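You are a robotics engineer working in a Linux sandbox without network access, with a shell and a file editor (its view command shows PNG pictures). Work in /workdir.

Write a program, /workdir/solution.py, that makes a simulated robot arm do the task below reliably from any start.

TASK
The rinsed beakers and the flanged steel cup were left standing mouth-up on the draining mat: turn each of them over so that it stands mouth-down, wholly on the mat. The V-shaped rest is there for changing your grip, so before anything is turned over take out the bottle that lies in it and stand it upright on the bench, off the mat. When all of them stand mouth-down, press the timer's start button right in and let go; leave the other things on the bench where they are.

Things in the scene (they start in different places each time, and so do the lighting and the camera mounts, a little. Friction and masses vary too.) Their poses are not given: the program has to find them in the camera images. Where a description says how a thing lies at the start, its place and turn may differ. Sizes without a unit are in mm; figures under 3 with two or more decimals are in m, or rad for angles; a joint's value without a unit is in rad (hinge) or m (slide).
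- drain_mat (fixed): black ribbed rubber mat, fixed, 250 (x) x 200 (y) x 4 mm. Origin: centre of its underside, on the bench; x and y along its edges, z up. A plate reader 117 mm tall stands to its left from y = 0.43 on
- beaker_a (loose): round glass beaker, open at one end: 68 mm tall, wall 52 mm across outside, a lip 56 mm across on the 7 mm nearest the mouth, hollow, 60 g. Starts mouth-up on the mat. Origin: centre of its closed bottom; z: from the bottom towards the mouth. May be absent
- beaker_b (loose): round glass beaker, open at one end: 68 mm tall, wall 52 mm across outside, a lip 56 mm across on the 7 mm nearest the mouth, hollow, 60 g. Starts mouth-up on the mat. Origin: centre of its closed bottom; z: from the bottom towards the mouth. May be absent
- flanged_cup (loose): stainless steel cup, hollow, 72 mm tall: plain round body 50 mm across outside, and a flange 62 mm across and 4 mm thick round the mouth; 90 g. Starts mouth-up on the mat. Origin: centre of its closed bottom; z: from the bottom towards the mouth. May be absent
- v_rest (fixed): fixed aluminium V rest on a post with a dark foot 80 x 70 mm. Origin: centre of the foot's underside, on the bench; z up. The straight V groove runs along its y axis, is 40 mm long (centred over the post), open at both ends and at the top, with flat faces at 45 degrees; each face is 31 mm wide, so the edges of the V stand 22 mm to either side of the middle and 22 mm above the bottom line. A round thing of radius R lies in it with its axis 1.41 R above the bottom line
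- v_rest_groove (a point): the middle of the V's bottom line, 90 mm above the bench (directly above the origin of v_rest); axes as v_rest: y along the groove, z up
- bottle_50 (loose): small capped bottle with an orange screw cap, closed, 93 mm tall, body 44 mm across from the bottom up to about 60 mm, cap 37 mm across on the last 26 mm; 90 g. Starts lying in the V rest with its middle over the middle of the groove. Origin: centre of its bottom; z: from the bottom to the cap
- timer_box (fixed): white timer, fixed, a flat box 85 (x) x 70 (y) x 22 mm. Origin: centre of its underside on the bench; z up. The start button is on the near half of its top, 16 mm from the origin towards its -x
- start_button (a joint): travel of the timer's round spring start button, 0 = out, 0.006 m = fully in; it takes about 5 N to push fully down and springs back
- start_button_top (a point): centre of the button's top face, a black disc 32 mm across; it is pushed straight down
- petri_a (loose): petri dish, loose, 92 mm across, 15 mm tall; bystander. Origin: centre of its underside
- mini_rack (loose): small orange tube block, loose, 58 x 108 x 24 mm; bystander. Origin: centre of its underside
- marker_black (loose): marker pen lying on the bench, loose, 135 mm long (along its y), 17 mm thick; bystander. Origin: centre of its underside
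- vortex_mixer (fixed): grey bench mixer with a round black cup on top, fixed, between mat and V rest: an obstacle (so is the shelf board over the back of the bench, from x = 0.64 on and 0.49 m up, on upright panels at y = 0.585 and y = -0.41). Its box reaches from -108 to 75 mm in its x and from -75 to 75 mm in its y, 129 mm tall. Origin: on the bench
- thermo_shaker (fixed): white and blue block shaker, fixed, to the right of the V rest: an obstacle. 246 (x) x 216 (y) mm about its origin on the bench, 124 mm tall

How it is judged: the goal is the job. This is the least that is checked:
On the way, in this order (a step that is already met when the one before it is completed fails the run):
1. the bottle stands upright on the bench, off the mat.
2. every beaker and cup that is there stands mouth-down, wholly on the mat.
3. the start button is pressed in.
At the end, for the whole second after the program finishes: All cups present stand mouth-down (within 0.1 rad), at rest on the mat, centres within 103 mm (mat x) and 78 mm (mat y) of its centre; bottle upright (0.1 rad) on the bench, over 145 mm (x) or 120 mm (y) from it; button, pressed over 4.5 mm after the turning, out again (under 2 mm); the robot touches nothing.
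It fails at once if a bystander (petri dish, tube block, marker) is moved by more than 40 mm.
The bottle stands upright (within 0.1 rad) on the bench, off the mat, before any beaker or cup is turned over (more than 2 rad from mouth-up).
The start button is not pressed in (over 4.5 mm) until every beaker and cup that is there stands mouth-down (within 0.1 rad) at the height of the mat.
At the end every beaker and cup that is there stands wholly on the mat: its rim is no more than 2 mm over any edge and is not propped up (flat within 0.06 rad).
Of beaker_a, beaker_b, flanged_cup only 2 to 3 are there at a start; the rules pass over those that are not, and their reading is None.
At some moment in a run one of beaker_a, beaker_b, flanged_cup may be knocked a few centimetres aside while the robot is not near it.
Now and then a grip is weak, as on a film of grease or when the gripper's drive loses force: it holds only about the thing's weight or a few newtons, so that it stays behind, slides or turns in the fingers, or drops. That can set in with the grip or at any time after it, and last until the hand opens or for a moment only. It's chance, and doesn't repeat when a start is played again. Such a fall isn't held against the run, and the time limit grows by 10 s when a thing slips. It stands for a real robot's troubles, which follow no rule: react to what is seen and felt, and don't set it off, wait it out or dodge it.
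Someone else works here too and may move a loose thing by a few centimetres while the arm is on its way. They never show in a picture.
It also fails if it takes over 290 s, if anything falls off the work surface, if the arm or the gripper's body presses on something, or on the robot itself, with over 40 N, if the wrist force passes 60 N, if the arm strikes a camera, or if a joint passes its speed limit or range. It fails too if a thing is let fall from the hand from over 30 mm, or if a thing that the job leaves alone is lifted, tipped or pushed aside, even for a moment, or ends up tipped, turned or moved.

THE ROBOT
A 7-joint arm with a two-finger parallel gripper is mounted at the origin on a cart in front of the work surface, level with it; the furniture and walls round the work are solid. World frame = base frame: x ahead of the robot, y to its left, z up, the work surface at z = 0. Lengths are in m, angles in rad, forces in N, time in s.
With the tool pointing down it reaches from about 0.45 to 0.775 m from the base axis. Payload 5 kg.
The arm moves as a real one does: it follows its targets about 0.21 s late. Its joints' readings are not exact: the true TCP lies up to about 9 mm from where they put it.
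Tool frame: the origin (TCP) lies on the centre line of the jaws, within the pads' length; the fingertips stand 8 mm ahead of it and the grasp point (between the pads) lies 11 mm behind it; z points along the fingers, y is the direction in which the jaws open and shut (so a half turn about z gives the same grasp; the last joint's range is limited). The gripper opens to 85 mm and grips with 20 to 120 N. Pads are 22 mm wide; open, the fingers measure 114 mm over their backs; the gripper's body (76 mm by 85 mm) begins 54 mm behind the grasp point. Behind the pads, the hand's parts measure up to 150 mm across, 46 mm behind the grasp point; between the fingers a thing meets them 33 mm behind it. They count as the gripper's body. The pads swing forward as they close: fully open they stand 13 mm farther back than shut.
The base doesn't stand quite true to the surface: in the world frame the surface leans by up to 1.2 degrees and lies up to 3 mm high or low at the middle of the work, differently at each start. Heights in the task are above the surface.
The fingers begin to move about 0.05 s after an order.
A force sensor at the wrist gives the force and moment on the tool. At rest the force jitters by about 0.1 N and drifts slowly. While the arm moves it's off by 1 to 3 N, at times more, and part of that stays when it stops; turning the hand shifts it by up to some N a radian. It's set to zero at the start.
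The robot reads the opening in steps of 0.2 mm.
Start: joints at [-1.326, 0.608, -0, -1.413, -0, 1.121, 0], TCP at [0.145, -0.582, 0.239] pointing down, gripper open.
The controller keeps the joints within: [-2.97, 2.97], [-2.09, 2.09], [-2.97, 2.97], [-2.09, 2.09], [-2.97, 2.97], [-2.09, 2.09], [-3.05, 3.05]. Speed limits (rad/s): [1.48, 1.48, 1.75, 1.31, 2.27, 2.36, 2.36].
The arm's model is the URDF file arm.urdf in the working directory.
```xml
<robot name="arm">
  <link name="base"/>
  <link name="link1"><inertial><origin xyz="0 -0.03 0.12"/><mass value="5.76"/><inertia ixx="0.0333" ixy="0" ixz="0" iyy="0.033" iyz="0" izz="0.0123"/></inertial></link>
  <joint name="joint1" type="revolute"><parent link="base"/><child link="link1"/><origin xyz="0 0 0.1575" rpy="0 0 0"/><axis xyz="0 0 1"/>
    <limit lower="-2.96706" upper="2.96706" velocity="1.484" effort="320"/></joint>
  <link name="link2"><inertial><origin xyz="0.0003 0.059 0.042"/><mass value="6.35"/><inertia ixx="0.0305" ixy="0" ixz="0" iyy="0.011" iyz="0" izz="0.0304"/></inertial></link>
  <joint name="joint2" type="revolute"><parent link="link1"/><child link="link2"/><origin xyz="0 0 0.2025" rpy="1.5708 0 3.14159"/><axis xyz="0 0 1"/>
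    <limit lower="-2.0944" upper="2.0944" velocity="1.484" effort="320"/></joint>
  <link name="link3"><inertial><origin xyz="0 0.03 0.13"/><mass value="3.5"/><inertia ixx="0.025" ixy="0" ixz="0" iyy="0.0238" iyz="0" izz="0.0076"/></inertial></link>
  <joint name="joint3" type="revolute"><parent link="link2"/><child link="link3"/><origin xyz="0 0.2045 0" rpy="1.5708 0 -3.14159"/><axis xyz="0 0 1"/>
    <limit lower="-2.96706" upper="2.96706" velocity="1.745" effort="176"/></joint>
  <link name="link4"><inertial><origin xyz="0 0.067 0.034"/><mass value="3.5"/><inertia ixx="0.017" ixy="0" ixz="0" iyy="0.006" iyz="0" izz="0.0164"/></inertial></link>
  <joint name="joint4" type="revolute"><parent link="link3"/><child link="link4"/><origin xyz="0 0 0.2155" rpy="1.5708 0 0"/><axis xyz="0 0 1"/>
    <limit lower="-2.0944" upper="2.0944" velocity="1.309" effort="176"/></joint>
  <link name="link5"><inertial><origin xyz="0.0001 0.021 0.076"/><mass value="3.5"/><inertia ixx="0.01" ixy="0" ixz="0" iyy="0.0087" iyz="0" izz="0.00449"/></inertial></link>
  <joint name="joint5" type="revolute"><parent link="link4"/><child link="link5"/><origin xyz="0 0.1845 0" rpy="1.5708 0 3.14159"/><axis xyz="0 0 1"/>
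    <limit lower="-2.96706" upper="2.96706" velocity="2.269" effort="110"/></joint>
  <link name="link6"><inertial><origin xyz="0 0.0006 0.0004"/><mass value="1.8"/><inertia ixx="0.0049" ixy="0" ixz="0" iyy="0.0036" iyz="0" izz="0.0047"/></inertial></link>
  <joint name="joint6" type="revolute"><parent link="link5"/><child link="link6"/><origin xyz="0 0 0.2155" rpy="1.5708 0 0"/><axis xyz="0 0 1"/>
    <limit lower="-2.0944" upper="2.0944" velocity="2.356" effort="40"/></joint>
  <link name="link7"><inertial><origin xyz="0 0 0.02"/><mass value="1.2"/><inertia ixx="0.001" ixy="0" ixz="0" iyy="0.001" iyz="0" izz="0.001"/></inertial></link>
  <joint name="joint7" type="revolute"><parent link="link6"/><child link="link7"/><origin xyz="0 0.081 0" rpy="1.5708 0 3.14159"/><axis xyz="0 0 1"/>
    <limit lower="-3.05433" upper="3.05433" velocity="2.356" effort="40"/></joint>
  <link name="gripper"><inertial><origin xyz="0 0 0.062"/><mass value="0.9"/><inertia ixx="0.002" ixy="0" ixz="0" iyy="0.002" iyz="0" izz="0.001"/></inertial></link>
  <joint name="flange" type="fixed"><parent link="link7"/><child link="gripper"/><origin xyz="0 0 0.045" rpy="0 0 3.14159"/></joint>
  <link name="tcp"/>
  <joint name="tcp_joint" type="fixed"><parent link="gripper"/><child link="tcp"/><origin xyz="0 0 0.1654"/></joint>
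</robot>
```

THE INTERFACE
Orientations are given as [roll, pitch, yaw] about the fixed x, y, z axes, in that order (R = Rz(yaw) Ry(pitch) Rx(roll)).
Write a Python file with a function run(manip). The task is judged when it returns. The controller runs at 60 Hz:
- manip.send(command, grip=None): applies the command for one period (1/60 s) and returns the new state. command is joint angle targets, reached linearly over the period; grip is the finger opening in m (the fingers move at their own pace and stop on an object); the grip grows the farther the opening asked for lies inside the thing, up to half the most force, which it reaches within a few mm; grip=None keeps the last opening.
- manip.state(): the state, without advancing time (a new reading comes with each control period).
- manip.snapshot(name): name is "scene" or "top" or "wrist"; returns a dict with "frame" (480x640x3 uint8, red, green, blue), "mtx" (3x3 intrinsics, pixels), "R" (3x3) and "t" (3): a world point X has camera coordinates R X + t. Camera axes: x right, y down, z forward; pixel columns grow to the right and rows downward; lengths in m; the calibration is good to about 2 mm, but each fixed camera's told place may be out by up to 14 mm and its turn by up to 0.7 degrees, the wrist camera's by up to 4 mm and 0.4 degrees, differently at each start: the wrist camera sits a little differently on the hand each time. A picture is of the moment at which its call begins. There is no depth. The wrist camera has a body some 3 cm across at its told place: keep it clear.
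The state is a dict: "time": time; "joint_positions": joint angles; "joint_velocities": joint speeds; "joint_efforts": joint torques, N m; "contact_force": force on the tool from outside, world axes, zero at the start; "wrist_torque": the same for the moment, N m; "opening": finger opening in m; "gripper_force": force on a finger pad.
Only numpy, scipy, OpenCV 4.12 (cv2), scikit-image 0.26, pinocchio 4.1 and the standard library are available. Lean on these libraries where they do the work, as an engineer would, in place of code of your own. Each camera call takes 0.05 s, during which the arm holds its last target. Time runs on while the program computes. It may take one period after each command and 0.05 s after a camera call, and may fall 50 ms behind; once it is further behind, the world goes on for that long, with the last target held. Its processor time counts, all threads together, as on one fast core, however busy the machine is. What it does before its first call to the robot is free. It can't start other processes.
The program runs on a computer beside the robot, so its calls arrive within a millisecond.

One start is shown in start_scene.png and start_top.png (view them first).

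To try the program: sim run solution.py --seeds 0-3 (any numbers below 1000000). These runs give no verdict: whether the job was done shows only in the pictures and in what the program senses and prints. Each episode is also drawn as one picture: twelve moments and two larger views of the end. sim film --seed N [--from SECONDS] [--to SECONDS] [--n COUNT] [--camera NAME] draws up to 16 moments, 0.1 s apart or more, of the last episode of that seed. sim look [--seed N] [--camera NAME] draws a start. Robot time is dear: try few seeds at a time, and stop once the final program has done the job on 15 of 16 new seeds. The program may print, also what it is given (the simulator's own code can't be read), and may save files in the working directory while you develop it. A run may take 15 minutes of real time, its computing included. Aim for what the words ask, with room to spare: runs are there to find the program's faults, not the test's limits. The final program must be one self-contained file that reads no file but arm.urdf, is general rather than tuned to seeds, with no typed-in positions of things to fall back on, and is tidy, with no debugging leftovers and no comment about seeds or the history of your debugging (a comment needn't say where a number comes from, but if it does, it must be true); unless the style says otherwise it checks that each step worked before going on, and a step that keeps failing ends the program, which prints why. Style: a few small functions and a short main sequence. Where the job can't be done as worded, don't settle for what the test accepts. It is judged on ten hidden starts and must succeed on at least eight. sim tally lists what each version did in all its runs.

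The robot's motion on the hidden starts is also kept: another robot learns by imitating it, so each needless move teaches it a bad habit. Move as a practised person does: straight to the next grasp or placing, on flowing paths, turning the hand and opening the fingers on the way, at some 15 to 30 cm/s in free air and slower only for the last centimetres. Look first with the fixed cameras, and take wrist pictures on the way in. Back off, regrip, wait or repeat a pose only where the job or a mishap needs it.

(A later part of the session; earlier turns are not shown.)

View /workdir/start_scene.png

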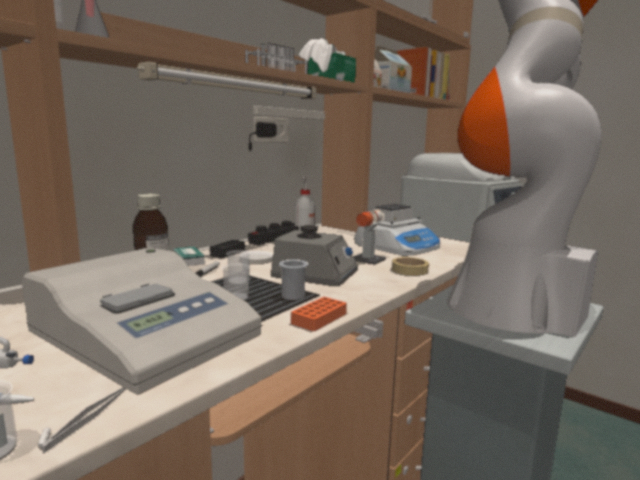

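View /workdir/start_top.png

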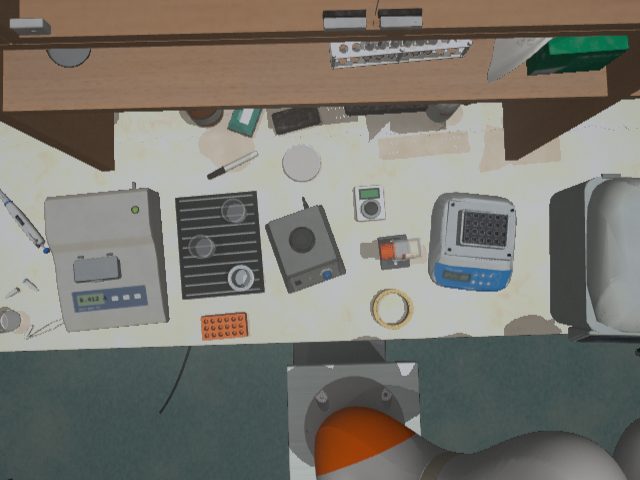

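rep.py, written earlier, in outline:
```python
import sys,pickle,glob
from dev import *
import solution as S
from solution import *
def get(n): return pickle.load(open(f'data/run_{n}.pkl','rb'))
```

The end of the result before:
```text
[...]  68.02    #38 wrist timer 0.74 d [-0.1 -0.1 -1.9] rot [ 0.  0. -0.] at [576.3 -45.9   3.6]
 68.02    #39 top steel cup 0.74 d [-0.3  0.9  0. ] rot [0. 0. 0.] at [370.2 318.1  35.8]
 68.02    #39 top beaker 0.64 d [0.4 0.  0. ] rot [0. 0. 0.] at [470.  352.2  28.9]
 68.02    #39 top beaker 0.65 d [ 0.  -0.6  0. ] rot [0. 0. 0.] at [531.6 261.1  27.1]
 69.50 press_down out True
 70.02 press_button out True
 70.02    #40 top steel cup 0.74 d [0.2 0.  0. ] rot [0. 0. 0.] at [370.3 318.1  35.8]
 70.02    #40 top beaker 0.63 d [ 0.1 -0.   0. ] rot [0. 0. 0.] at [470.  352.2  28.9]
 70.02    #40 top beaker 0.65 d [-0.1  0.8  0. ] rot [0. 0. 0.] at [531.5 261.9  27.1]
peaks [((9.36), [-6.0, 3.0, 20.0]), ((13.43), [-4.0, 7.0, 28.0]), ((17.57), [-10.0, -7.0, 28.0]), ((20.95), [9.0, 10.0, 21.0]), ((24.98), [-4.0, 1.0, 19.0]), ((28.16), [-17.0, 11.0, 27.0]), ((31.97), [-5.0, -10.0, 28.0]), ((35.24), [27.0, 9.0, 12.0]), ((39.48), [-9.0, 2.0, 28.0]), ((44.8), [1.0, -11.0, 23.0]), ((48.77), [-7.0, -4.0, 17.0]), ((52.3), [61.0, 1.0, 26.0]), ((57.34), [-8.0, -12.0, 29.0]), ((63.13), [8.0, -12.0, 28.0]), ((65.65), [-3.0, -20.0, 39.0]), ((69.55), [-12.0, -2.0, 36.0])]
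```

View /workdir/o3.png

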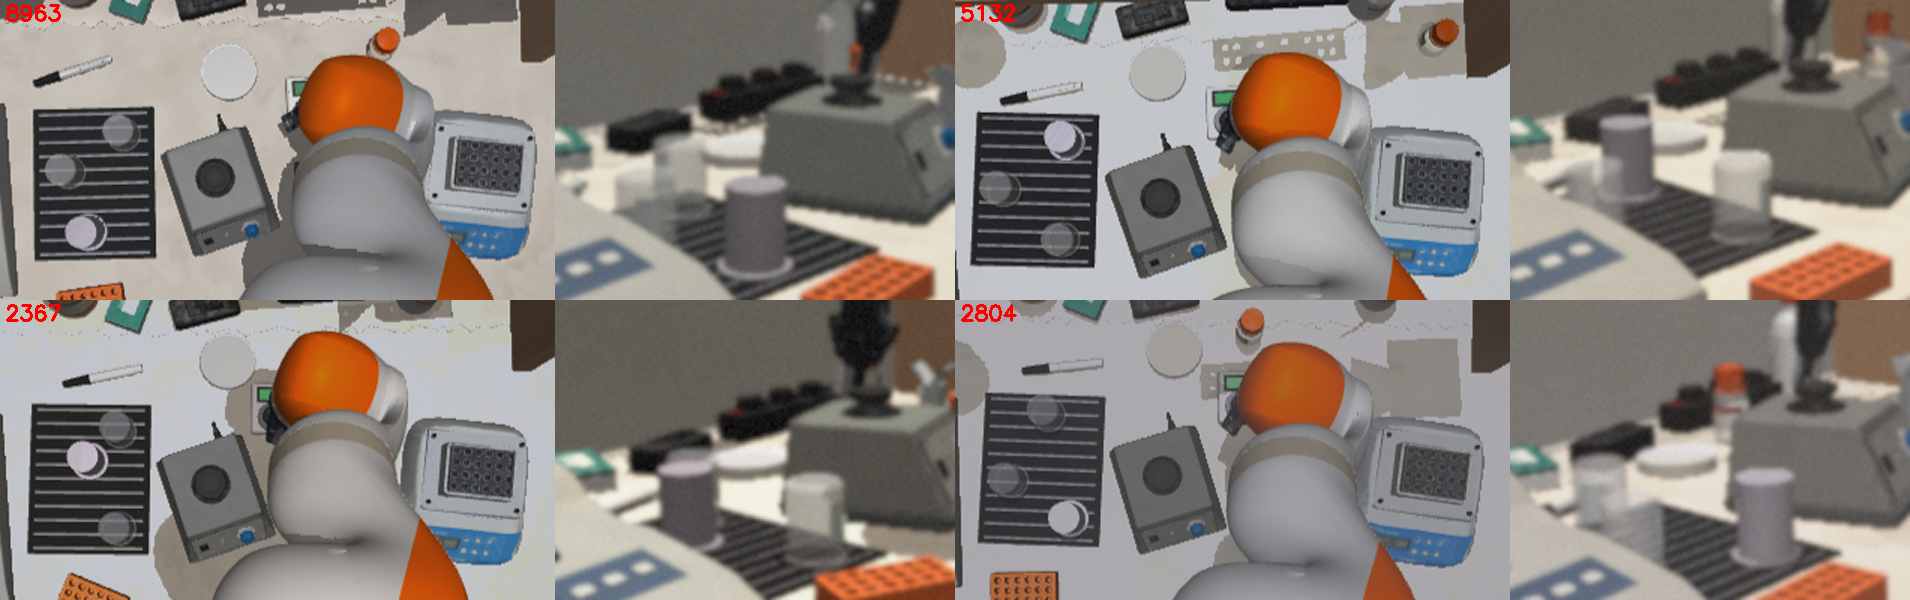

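```bash
cd /workdir; cat > t_fit.py <<'E'
from rep import *
import time
from scipy.optimize import minimize
big=qmc.Sobol(4,rng=1).random(32768)*2-1
def heavy(v,shape,g,sp):
    sc=v.scorer(shape,g,sp); k=len(sp); S_=big[:16384,:k]
    r=np.concatenate([sc(S_[i:i+4096],2.5) for i in range(0,len(S_),4096)])
    X_=S_[np.argsort(-r)[:60]]; f=sc(X_,1.5); rng=np.random.default_rng(0); sig=.1
    for it in range(25):
        C=np.clip(X_[:,None]+rng.normal(size=(60,40,k))*sig*rng.uniform(.1,1,(60,40,1)),-1,1); c=sc(C.reshape(-1,k),1.5).reshape(60,40); j=c.argmax(1); b=c.max(1)>f
        X_[b]=C[np.arange(60),j][b]; f=np.maximum(f,c.max(1)); sig*=.93
    return f.max(),(X_[f.argmax()]@sp)[:3]
if __name__=='__main__':
  out=[]
  for n in sys.argv[1:]:
    r=get(n)
    for f in r['fits'][1:]:
        if r['shots'][f['shot']][0]!='wrist' or len(f['guesses'])>1: continue
        if any(g['shot']==f['shot'] and g['score']>f['score'] and {g['shape'],f['shape']}=={'beaker','steel cup'} for g in r['fits']): continue
        v=view(r,f); s,d=heavy(v,SH[f['shape']],f['guesses'][0],f['spans']); d0=(f['T']-f['guesses'][0])[:3,3]
        out.append((n,f,s,d))
        if norm(d-d0)>.002 or norm(d0)>.006 and f['spans'].max()<.03: print(n,f['shot'],f['shape'],'got %.2f'%f['score'],d0*1e3,'best %.2f'%s,d*1e3)
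  pickle.dump(out,open('data/heavy.pkl','wb')); print(len(out))
E
OMP_NUM_THREADS=1 python t_fit.py 8963 5132 2367 2804
```

```text
8963 3 bottle got 0.58 [ 5.2 -4.  -2.9] best 0.58 [ 3.5 -3.3  0.5]
8963 4 bottle got 0.58 [ 0.2 -0.  -0.4] best 0.59 [-1.8  0.5  3.7]
8963 5 bottle got 0.72 [-3.8  1.6  4.8] best 0.72 [-3.8  1.6  4.8]
8963 19 V rest got 0.62 [1.5 0.5 0.6] best 0.62 [1.6 1.7 2.9]
8963 27 V rest got 0.48 [-0.7 -8.2 -8.5] best 0.49 [2.  0.1 1.2]
8963 29 beaker got 0.46 [1.  0.6 7.1] best 0.49 [ 0.1 -0.3  0.6]
8963 30 beaker got 0.48 [-0.5  2.7 -4.8] best 0.49 [-0.9 -1.2 -6.6]
8963 31 beaker got 0.44 [-0.8 -8.  -3.1] best 0.44 [-0.8 -8.  -3. ]
8963 32 timer got 0.72 [-2.  -0.2  6. ] best 0.72 [-2.  -0.2  6.1]
5132 7 steel cup got 0.53 [ 1.   0.4 -3.1] best 0.59 [ 1.  -0.1 -0.4]
5132 19 beaker got 0.55 [-0.2  0.3 -0.3] best 0.57 [ 1.1 -0.9 -4.1]
5132 24 beaker got 0.56 [ 0.5  2.6 -3.1] best 0.63 [-0.7 -0.8 -1. ]
5132 27 beaker got 0.53 [-0.6  0.   2.6] best 0.54 [-0.6  0.4 -3.6]
2367 2 bottle got 0.72 [-0.8  3.5  6.1] best 0.72 [-0.8  3.5  6.1]
2367 7 beaker got 0.53 [ 0.9  1.3 -0.6] best 0.56 [ 0.1 -1.7  0.9]
2367 12 beaker got 0.53 [ 3.3 -1.4 -6.6] best 0.55 [-1.3  0.1  0.8]
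2367 20 beaker got 0.54 [-0.1 -0.5 -1.6] best 0.54 [ 2.7 -1.9 -5.7]
2367 26 V rest got 0.66 [ -1.7  10.5 -10.1] best 0.67 [-2.2  1.5  0.4]
2367 26 steel cup got 0.70 [-0.8 -6.9  6.5] best 0.70 [-0.8 -6.9  6.5]
2367 29 timer got 0.66 [-0.8  2.1  8.3] best 0.66 [-0.8  2.   8.6]
2804 2 bottle got 0.68 [4.8 4.2 1.8] best 0.68 [4.7 4.1 1.7]
2804 12 beaker got 0.53 [-0.1  0.5 -3.3] best 0.54 [-0.1  0.3  0.6]
124
```

```bash
cd /workdir; cat > zoom.py <<'E'
from rep import *
ims=[]
for a in sys.argv[1:]:
    n,k,name=a.split(':'); r=get(n); f=[f for f in r['fits'] if f['shot']==int(k) and f['shape'].startswith(name)][0]; v=view(r,f)
    o=SH[f['shape']].outline((v.eye-f['T'][:3,3])@f['T'][:3,:3]); px=v.pixels(o[:,:3]@f['T'][:3,:3].T+f['T'][:3,3]); c=(px.max(0)+px.min(0))/2; h=int(np.ptp(px,axis=0).max()/2+12)
    x0,y0=np.clip(c-h,0,[640-2*h,480-2*h]).astype(int); K=640/(2*h)
    fr=(255*(v.frame[:,:,::-1]/255)**.7).astype(np.uint8); E=v.gaps.reshape(8,480,640).min(0)==0
    im=cv2.resize(fr[y0:y0+2*h,x0:x0+2*h],(640,640),interpolation=cv2.INTER_CUBIC)
    for y,x in zip(*np.nonzero(E[y0:y0+2*h,x0:x0+2*h])): cv2.circle(im,(int((x+.5)*K),int((y+.5)*K)),0,(0,255,0),-1)
    for u in px: cv2.circle(im,tuple(((u-(x0,y0)+.5)*K).astype(int).tolist()),2,(0,0,255),-1)
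    cv2.putText(im,a+' %.2f'%f['score'],(5,20),0,.7,(0,255,255),2); ims.append(im)
sheet(ims,3,'o.png')
E
python zoom.py 2804:5:b 2367:5:b 8963:22:b 2367:2:V 2367:26:V 8963:27:V 8963:3:bo 8963:27:b 2367:12:b
```

View /workdir/o.png

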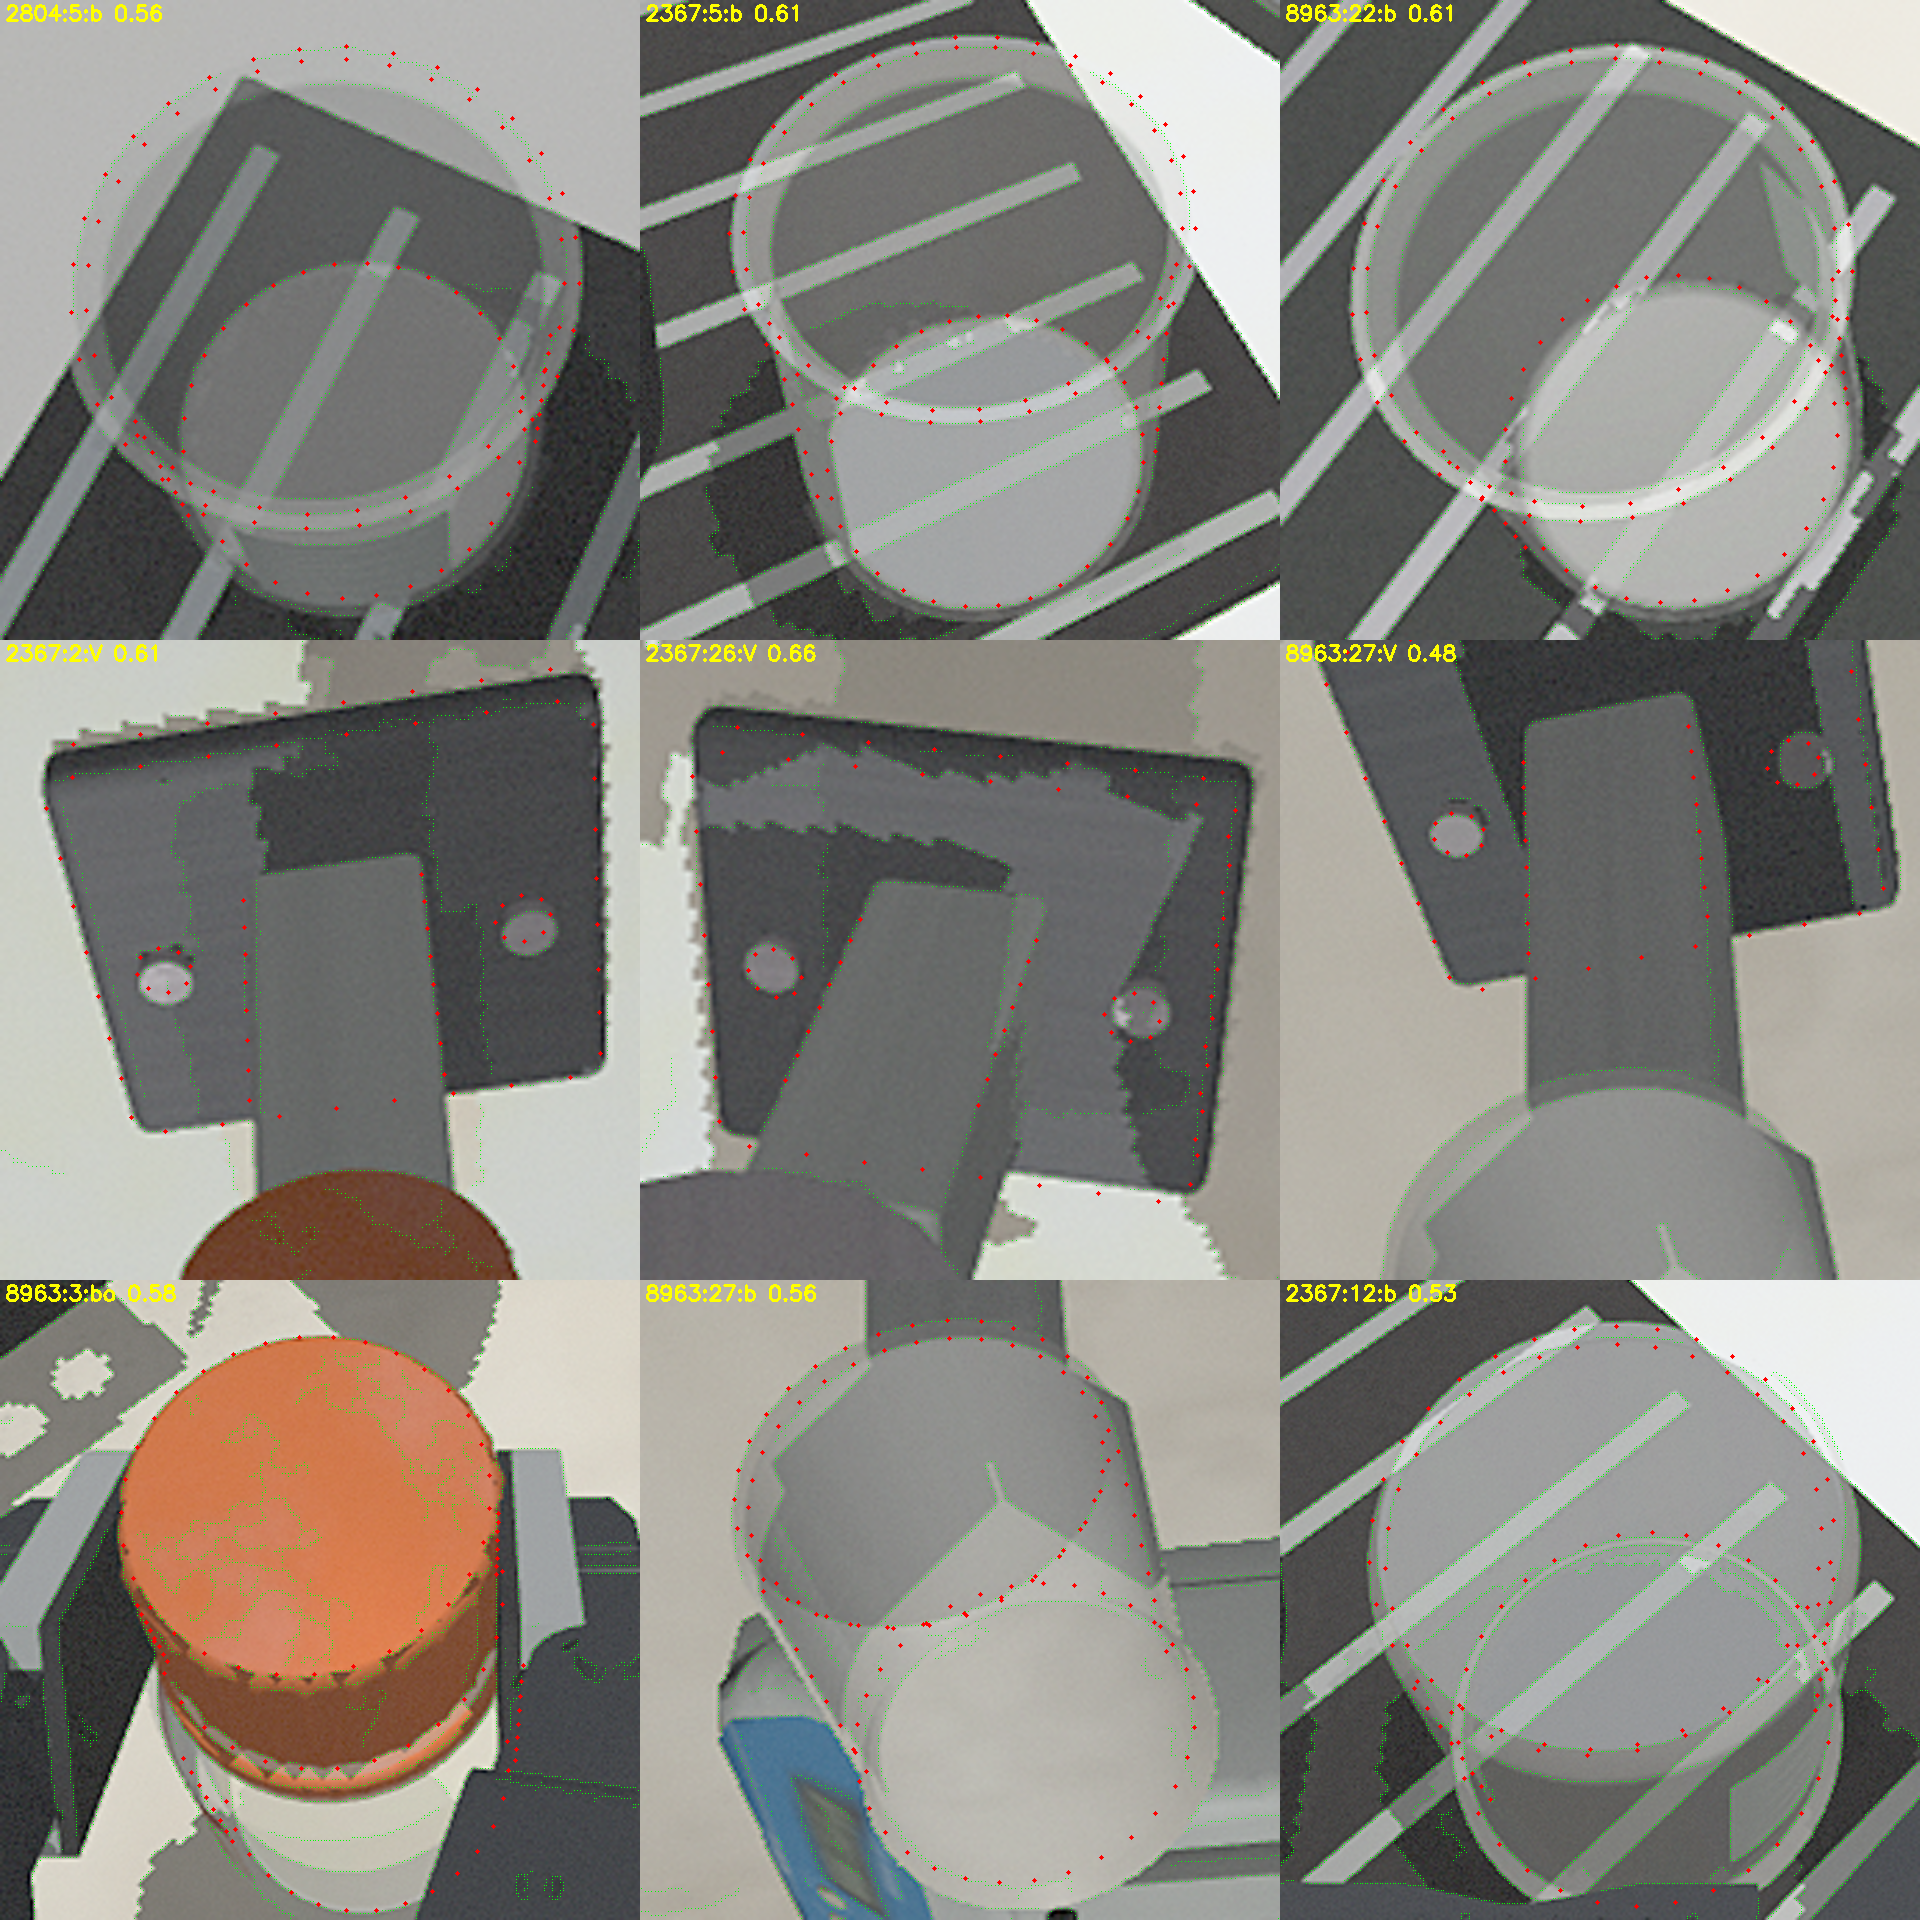

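```bash
cd /workdir; cat > cal4.py <<'E'
from rep import *
from scipy.optimize import minimize
import time
S5=qmc.Sobol(5,rng=0).random(2048)*2-1
def de(sc,k,init,pull,it):
    b=differential_evolution(lambda s:-sc(s.T,1.5)+pull(s.T),[(-1,1)]*k,maxiter=it,tol=0,init=init,recombination=.9,polish=False,vectorized=True,updating='deferred',rng=0); return b.x
def app(g,step): return pose(g[:3,3]+step[:3],step[3:])@moved(g,-g[:3,3])
def fit(v,shape,g,sp,pull=.04,refine=True):
    k=len(sp); sc=v.scorer(shape,g,sp); P=lambda s:pull*(s*s).sum(1); X_=S5[:,:k]
    x=de(sc,k,X_[np.argsort(-sc(X_,3.)+P(X_))[:32]],P,25 if not refine else 10); T=app(g,x@sp)
    if not refine: return sc(x[None],1.5)[0],T
    ray=unit(T[:3,3]-v.eye); a=unit(np.cross(ray,T[:3,2]+.01)); b=np.cross(ray,a)
    sp2=np.r_[spans(.0025,.0025,.009,0,np.c_[a,b,ray]),np.c_[np.zeros((2,3)),.035*T[:3,:2].T]]
    sc=v.scorer(shape,T,sp2); pin_=np.linalg.pinv(sp)
    P2=lambda s:P(x+(s@sp2)[:,:3]@pin_[:3])+.015*(s[:,3:]**2).sum(1)
    X_=S5[:1024]; y=de(sc,5,X_[np.argsort(-sc(X_,2.)+P2(X_))[:40]],P2,40)
    return sc(y[None],1.5)[0],app(T,y@sp2)
def cases(names):
    out=[]
    for n in names:
        r=get(n); picks=[t for t,e,k,x in r['ev'] if e=='pick' and k=='out']
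        for t in picks:
            W=[f for f in r['fits'] if r['shots'][f['shot']][0]=='wrist' and f['shape'] in('beaker','steel cup','bottle')]
            h=[f for f in W if f['t']>t][0]; p=[f for f in W if f['t']<t and f['shape']==h['shape']][-1]
            q=[s for _,_,s in r['log'] if s['time']<=t][-1]['joint_positions']
            g=p['guesses'][0]
            if abs(g[2,2])<.5 and h['shape']!='bottle':
                w=[f for f in r['fits'] if f['shape']=='empty V' and f['t']<t][-1]['T']; g=g.copy(); g[:3,3]=w[:3,3]+(.09+SH[h['shape']].girth/2**.5)*Z
            out.append((n,p,g,view(r,p),h,view(r,h),fk(q),fk(r['shots'][h['shot']][1]['joint_positions'])))
    return out
def sc0(v,shape,T): return v.scorer(shape,T,np.zeros((1,6)))(np.zeros((1,1)),1.5)[0]
def evalu(C,shapes,**k):
    E={};fits=[]
    for n,p,g,vp,h,vh,Tg,Th in C:
        sh=shapes[p['shape']]; s1,A=fit(vp,sh,g,p['spans'],**k); s2,B=fit(vh,sh,Th@inv(Tg)@p['T'],spans(.012,.012,.002,.1,Th[:3,[2,0,1]]),**k)
        e=((inv(Tg)@A)[:3,3]-(inv(Th)@B)[:3,3])*1e3; E.setdefault((p['shape'],abs(g[2,2])>.5),[]).append((e[0],e[2],s1*10,s2*10)); fits+=[(p['shape'],vp,A),(p['shape'],vh,B)]
    for key,e in E.items(): e=np.array(e); print('  ',key,len(e),'mean',e.mean(0),'sd',e.std(0)[:2],'max',abs(e).max(0)[:2],'min',e.min(0)[2:])
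    return fits
def beaker(p): 
    p=p*1e-3
    return Round('beaker',.068,.052,.056,.052,[(-.0335,.028,0,True),(p[0],p[1],-1,False),(p[2],p[3],0,False),(p[4],p[5],-1,False),(p[6],p[7],1,True),(p[8],p[9],1,False)],[(-.024,.028,p[10])])
if __name__=='__main__':
    C=cases(['8963','5132','2367','2804'])
    for k in(dict(pull=0,refine=False),dict(refine=False),dict()):
        t=time.process_time(); print(k); evalu(C,SH,**k); print(time.process_time()-t)
    p=np.array([-33.3,26.4,-27,24.8,31.3,23.8,32.5,25.6,33.5,24,25.7]); CB=[c for c in C if c[1]['shape']=='beaker']
    for it in range(4):
        print(p); fits=evalu(CB,{'beaker':beaker(p)})
        p=minimize(lambda p:-np.mean([sc0(v,beaker(p),T) for _,v,T in fits]),p,method='Powell',bounds=[(x-1.5,x+1.5) for x in p],options=dict(maxfev=500,xtol=.05)).x
E
OMP_NUM_THREADS=1 python cal4.py | sed 's/np.True_/up/;s/np.False_/lying/'
```

```text
{'pull': 0, 'refine': False}
   ('bottle', lying) 4 mean [-0.8 -3.8  7.   5.8] sd [0.4 2.6] max [1.4 7.3] min [6.7 5.5]
   ('beaker', up) 8 mean [-1.   1.5  6.3  6.2] sd [1.  1.8] max [3.4 6.1] min [5.6 5.5]
   ('beaker', lying) 8 mean [ 0.4 -0.6  5.7  5.4] sd [1.2 2.4] max [2.8 5.9] min [5.4 4.9]
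   ('steel cup', up) 5 mean [-0.9  0.5  6.8  5.7] sd [0.4 1.3] max [1.5 2.8] min [6.7 5.2]
   ('steel cup', lying) 4 mean [1.  1.7 7.1 6.2] sd [0.5 1.5] max [1.7 3.2] min [6.9 5.8]
1.8456804380000005
{'refine': False}
   ('bottle', lying) 4 mean [-0.8 -1.2  7.   5.9] sd [0.4 3.5] max [1.4 7.2] min [6.7 5.6]
   ('beaker', up) 8 mean [-0.7  0.9  6.3  6.2] sd [0.4 0.6] max [1.2 1.4] min [5.5 5.5]
   ('beaker', lying) 8 mean [ 0.7 -0.9  5.7  5.4] sd [1.4 2.5] max [3.1 5.5] min [5.4 4.9]
   ('steel cup', up) 5 mean [-0.9  0.4  6.8  5.7] sd [0.4 1.1] max [1.4 2.1] min [6.7 5.2]
   ('steel cup', lying) 4 mean [0.9 1.7 7.1 6.2] sd [0.4 1.3] max [1.5 3. ] min [6.8 5.8]
1.643079964
{}
   ('bottle', lying) 4 mean [-1.1 -1.2  7.3  6.1] sd [0.5 3.1] max [1.9 6.5] min [7.  5.6]
   ('beaker', up) 8 mean [-0.6  0.9  6.8  6.4] sd [0.3 0.6] max [1.2 1.8] min [6.  5.9]
   ('beaker', lying) 8 mean [0.8 0.4 6.1 5.6] sd [1.4 3.9] max [2.7 8.1] min [5.7 4.9]
   ('steel cup', up) 5 mean [-0.8 -0.1  7.5  6.1] sd [0.3 0.5] max [1.3 0.7] min [6.8 5.5]
   ('steel cup', lying) 4 mean [ 1.  -0.3  7.5  6.2] sd [0.4 0.7] max [1.5 0.9] min [7.2 6. ]
3.209268777
[-33.3  26.4 -27.   24.8  31.3  23.8  32.5  25.6  33.5  24.   25.7]
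   ('beaker', up) 8 mean [-0.7  0.   6.4  5.5] sd [0.4 0.5] max [1.2 0.8] min [5.9 5. ]
   ('beaker', lying) 8 mean [ 1.3 -0.9  5.6  5.4] sd [1.8 3.7] max [3.6 8.3] min [5.2 4.7]
[-33.3  26.4 -27.3  24.9  31.4  23.8  32.   25.6  33.6  24.   25.7]
   ('beaker', up) 8 mean [-0.7 -0.1  6.5  5.6] sd [0.4 0.6] max [1.2 1.5] min [5.9 5.1]
   ('beaker', lying) 8 mean [ 1.  -1.1  5.6  5.5] sd [1.  2.6] max [3.2 6.8] min [5.2 4.7]
[-33.4  26.4 -27.4  25.2  31.6  23.7  31.2  25.5  33.6  24.   25.7]
   ('beaker', up) 8 mean [-0.8  0.3  6.5  5.7] sd [0.3 0.4] max [1.2 0.9] min [5.9 5.1]
   ('beaker', lying) 8 mean [0.6 0.2 5.5 5.8] sd [1.2 4. ] max [3.  6.7] min [5.1 4.9]
[-33.4  26.4 -27.3  25.2  31.6  23.7  31.1  25.5  33.6  24.   25.7]
   ('beaker', up) 8 mean [-0.7  0.4  6.5  5.7] sd [0.3 0.5] max [1.1 1.3] min [5.9 5.1]
   ('beaker', lying) 8 mean [0.5 0.5 5.5 5.8] sd [1.9 4.4] max [3.8 6.7] min [5.  4.9]
```

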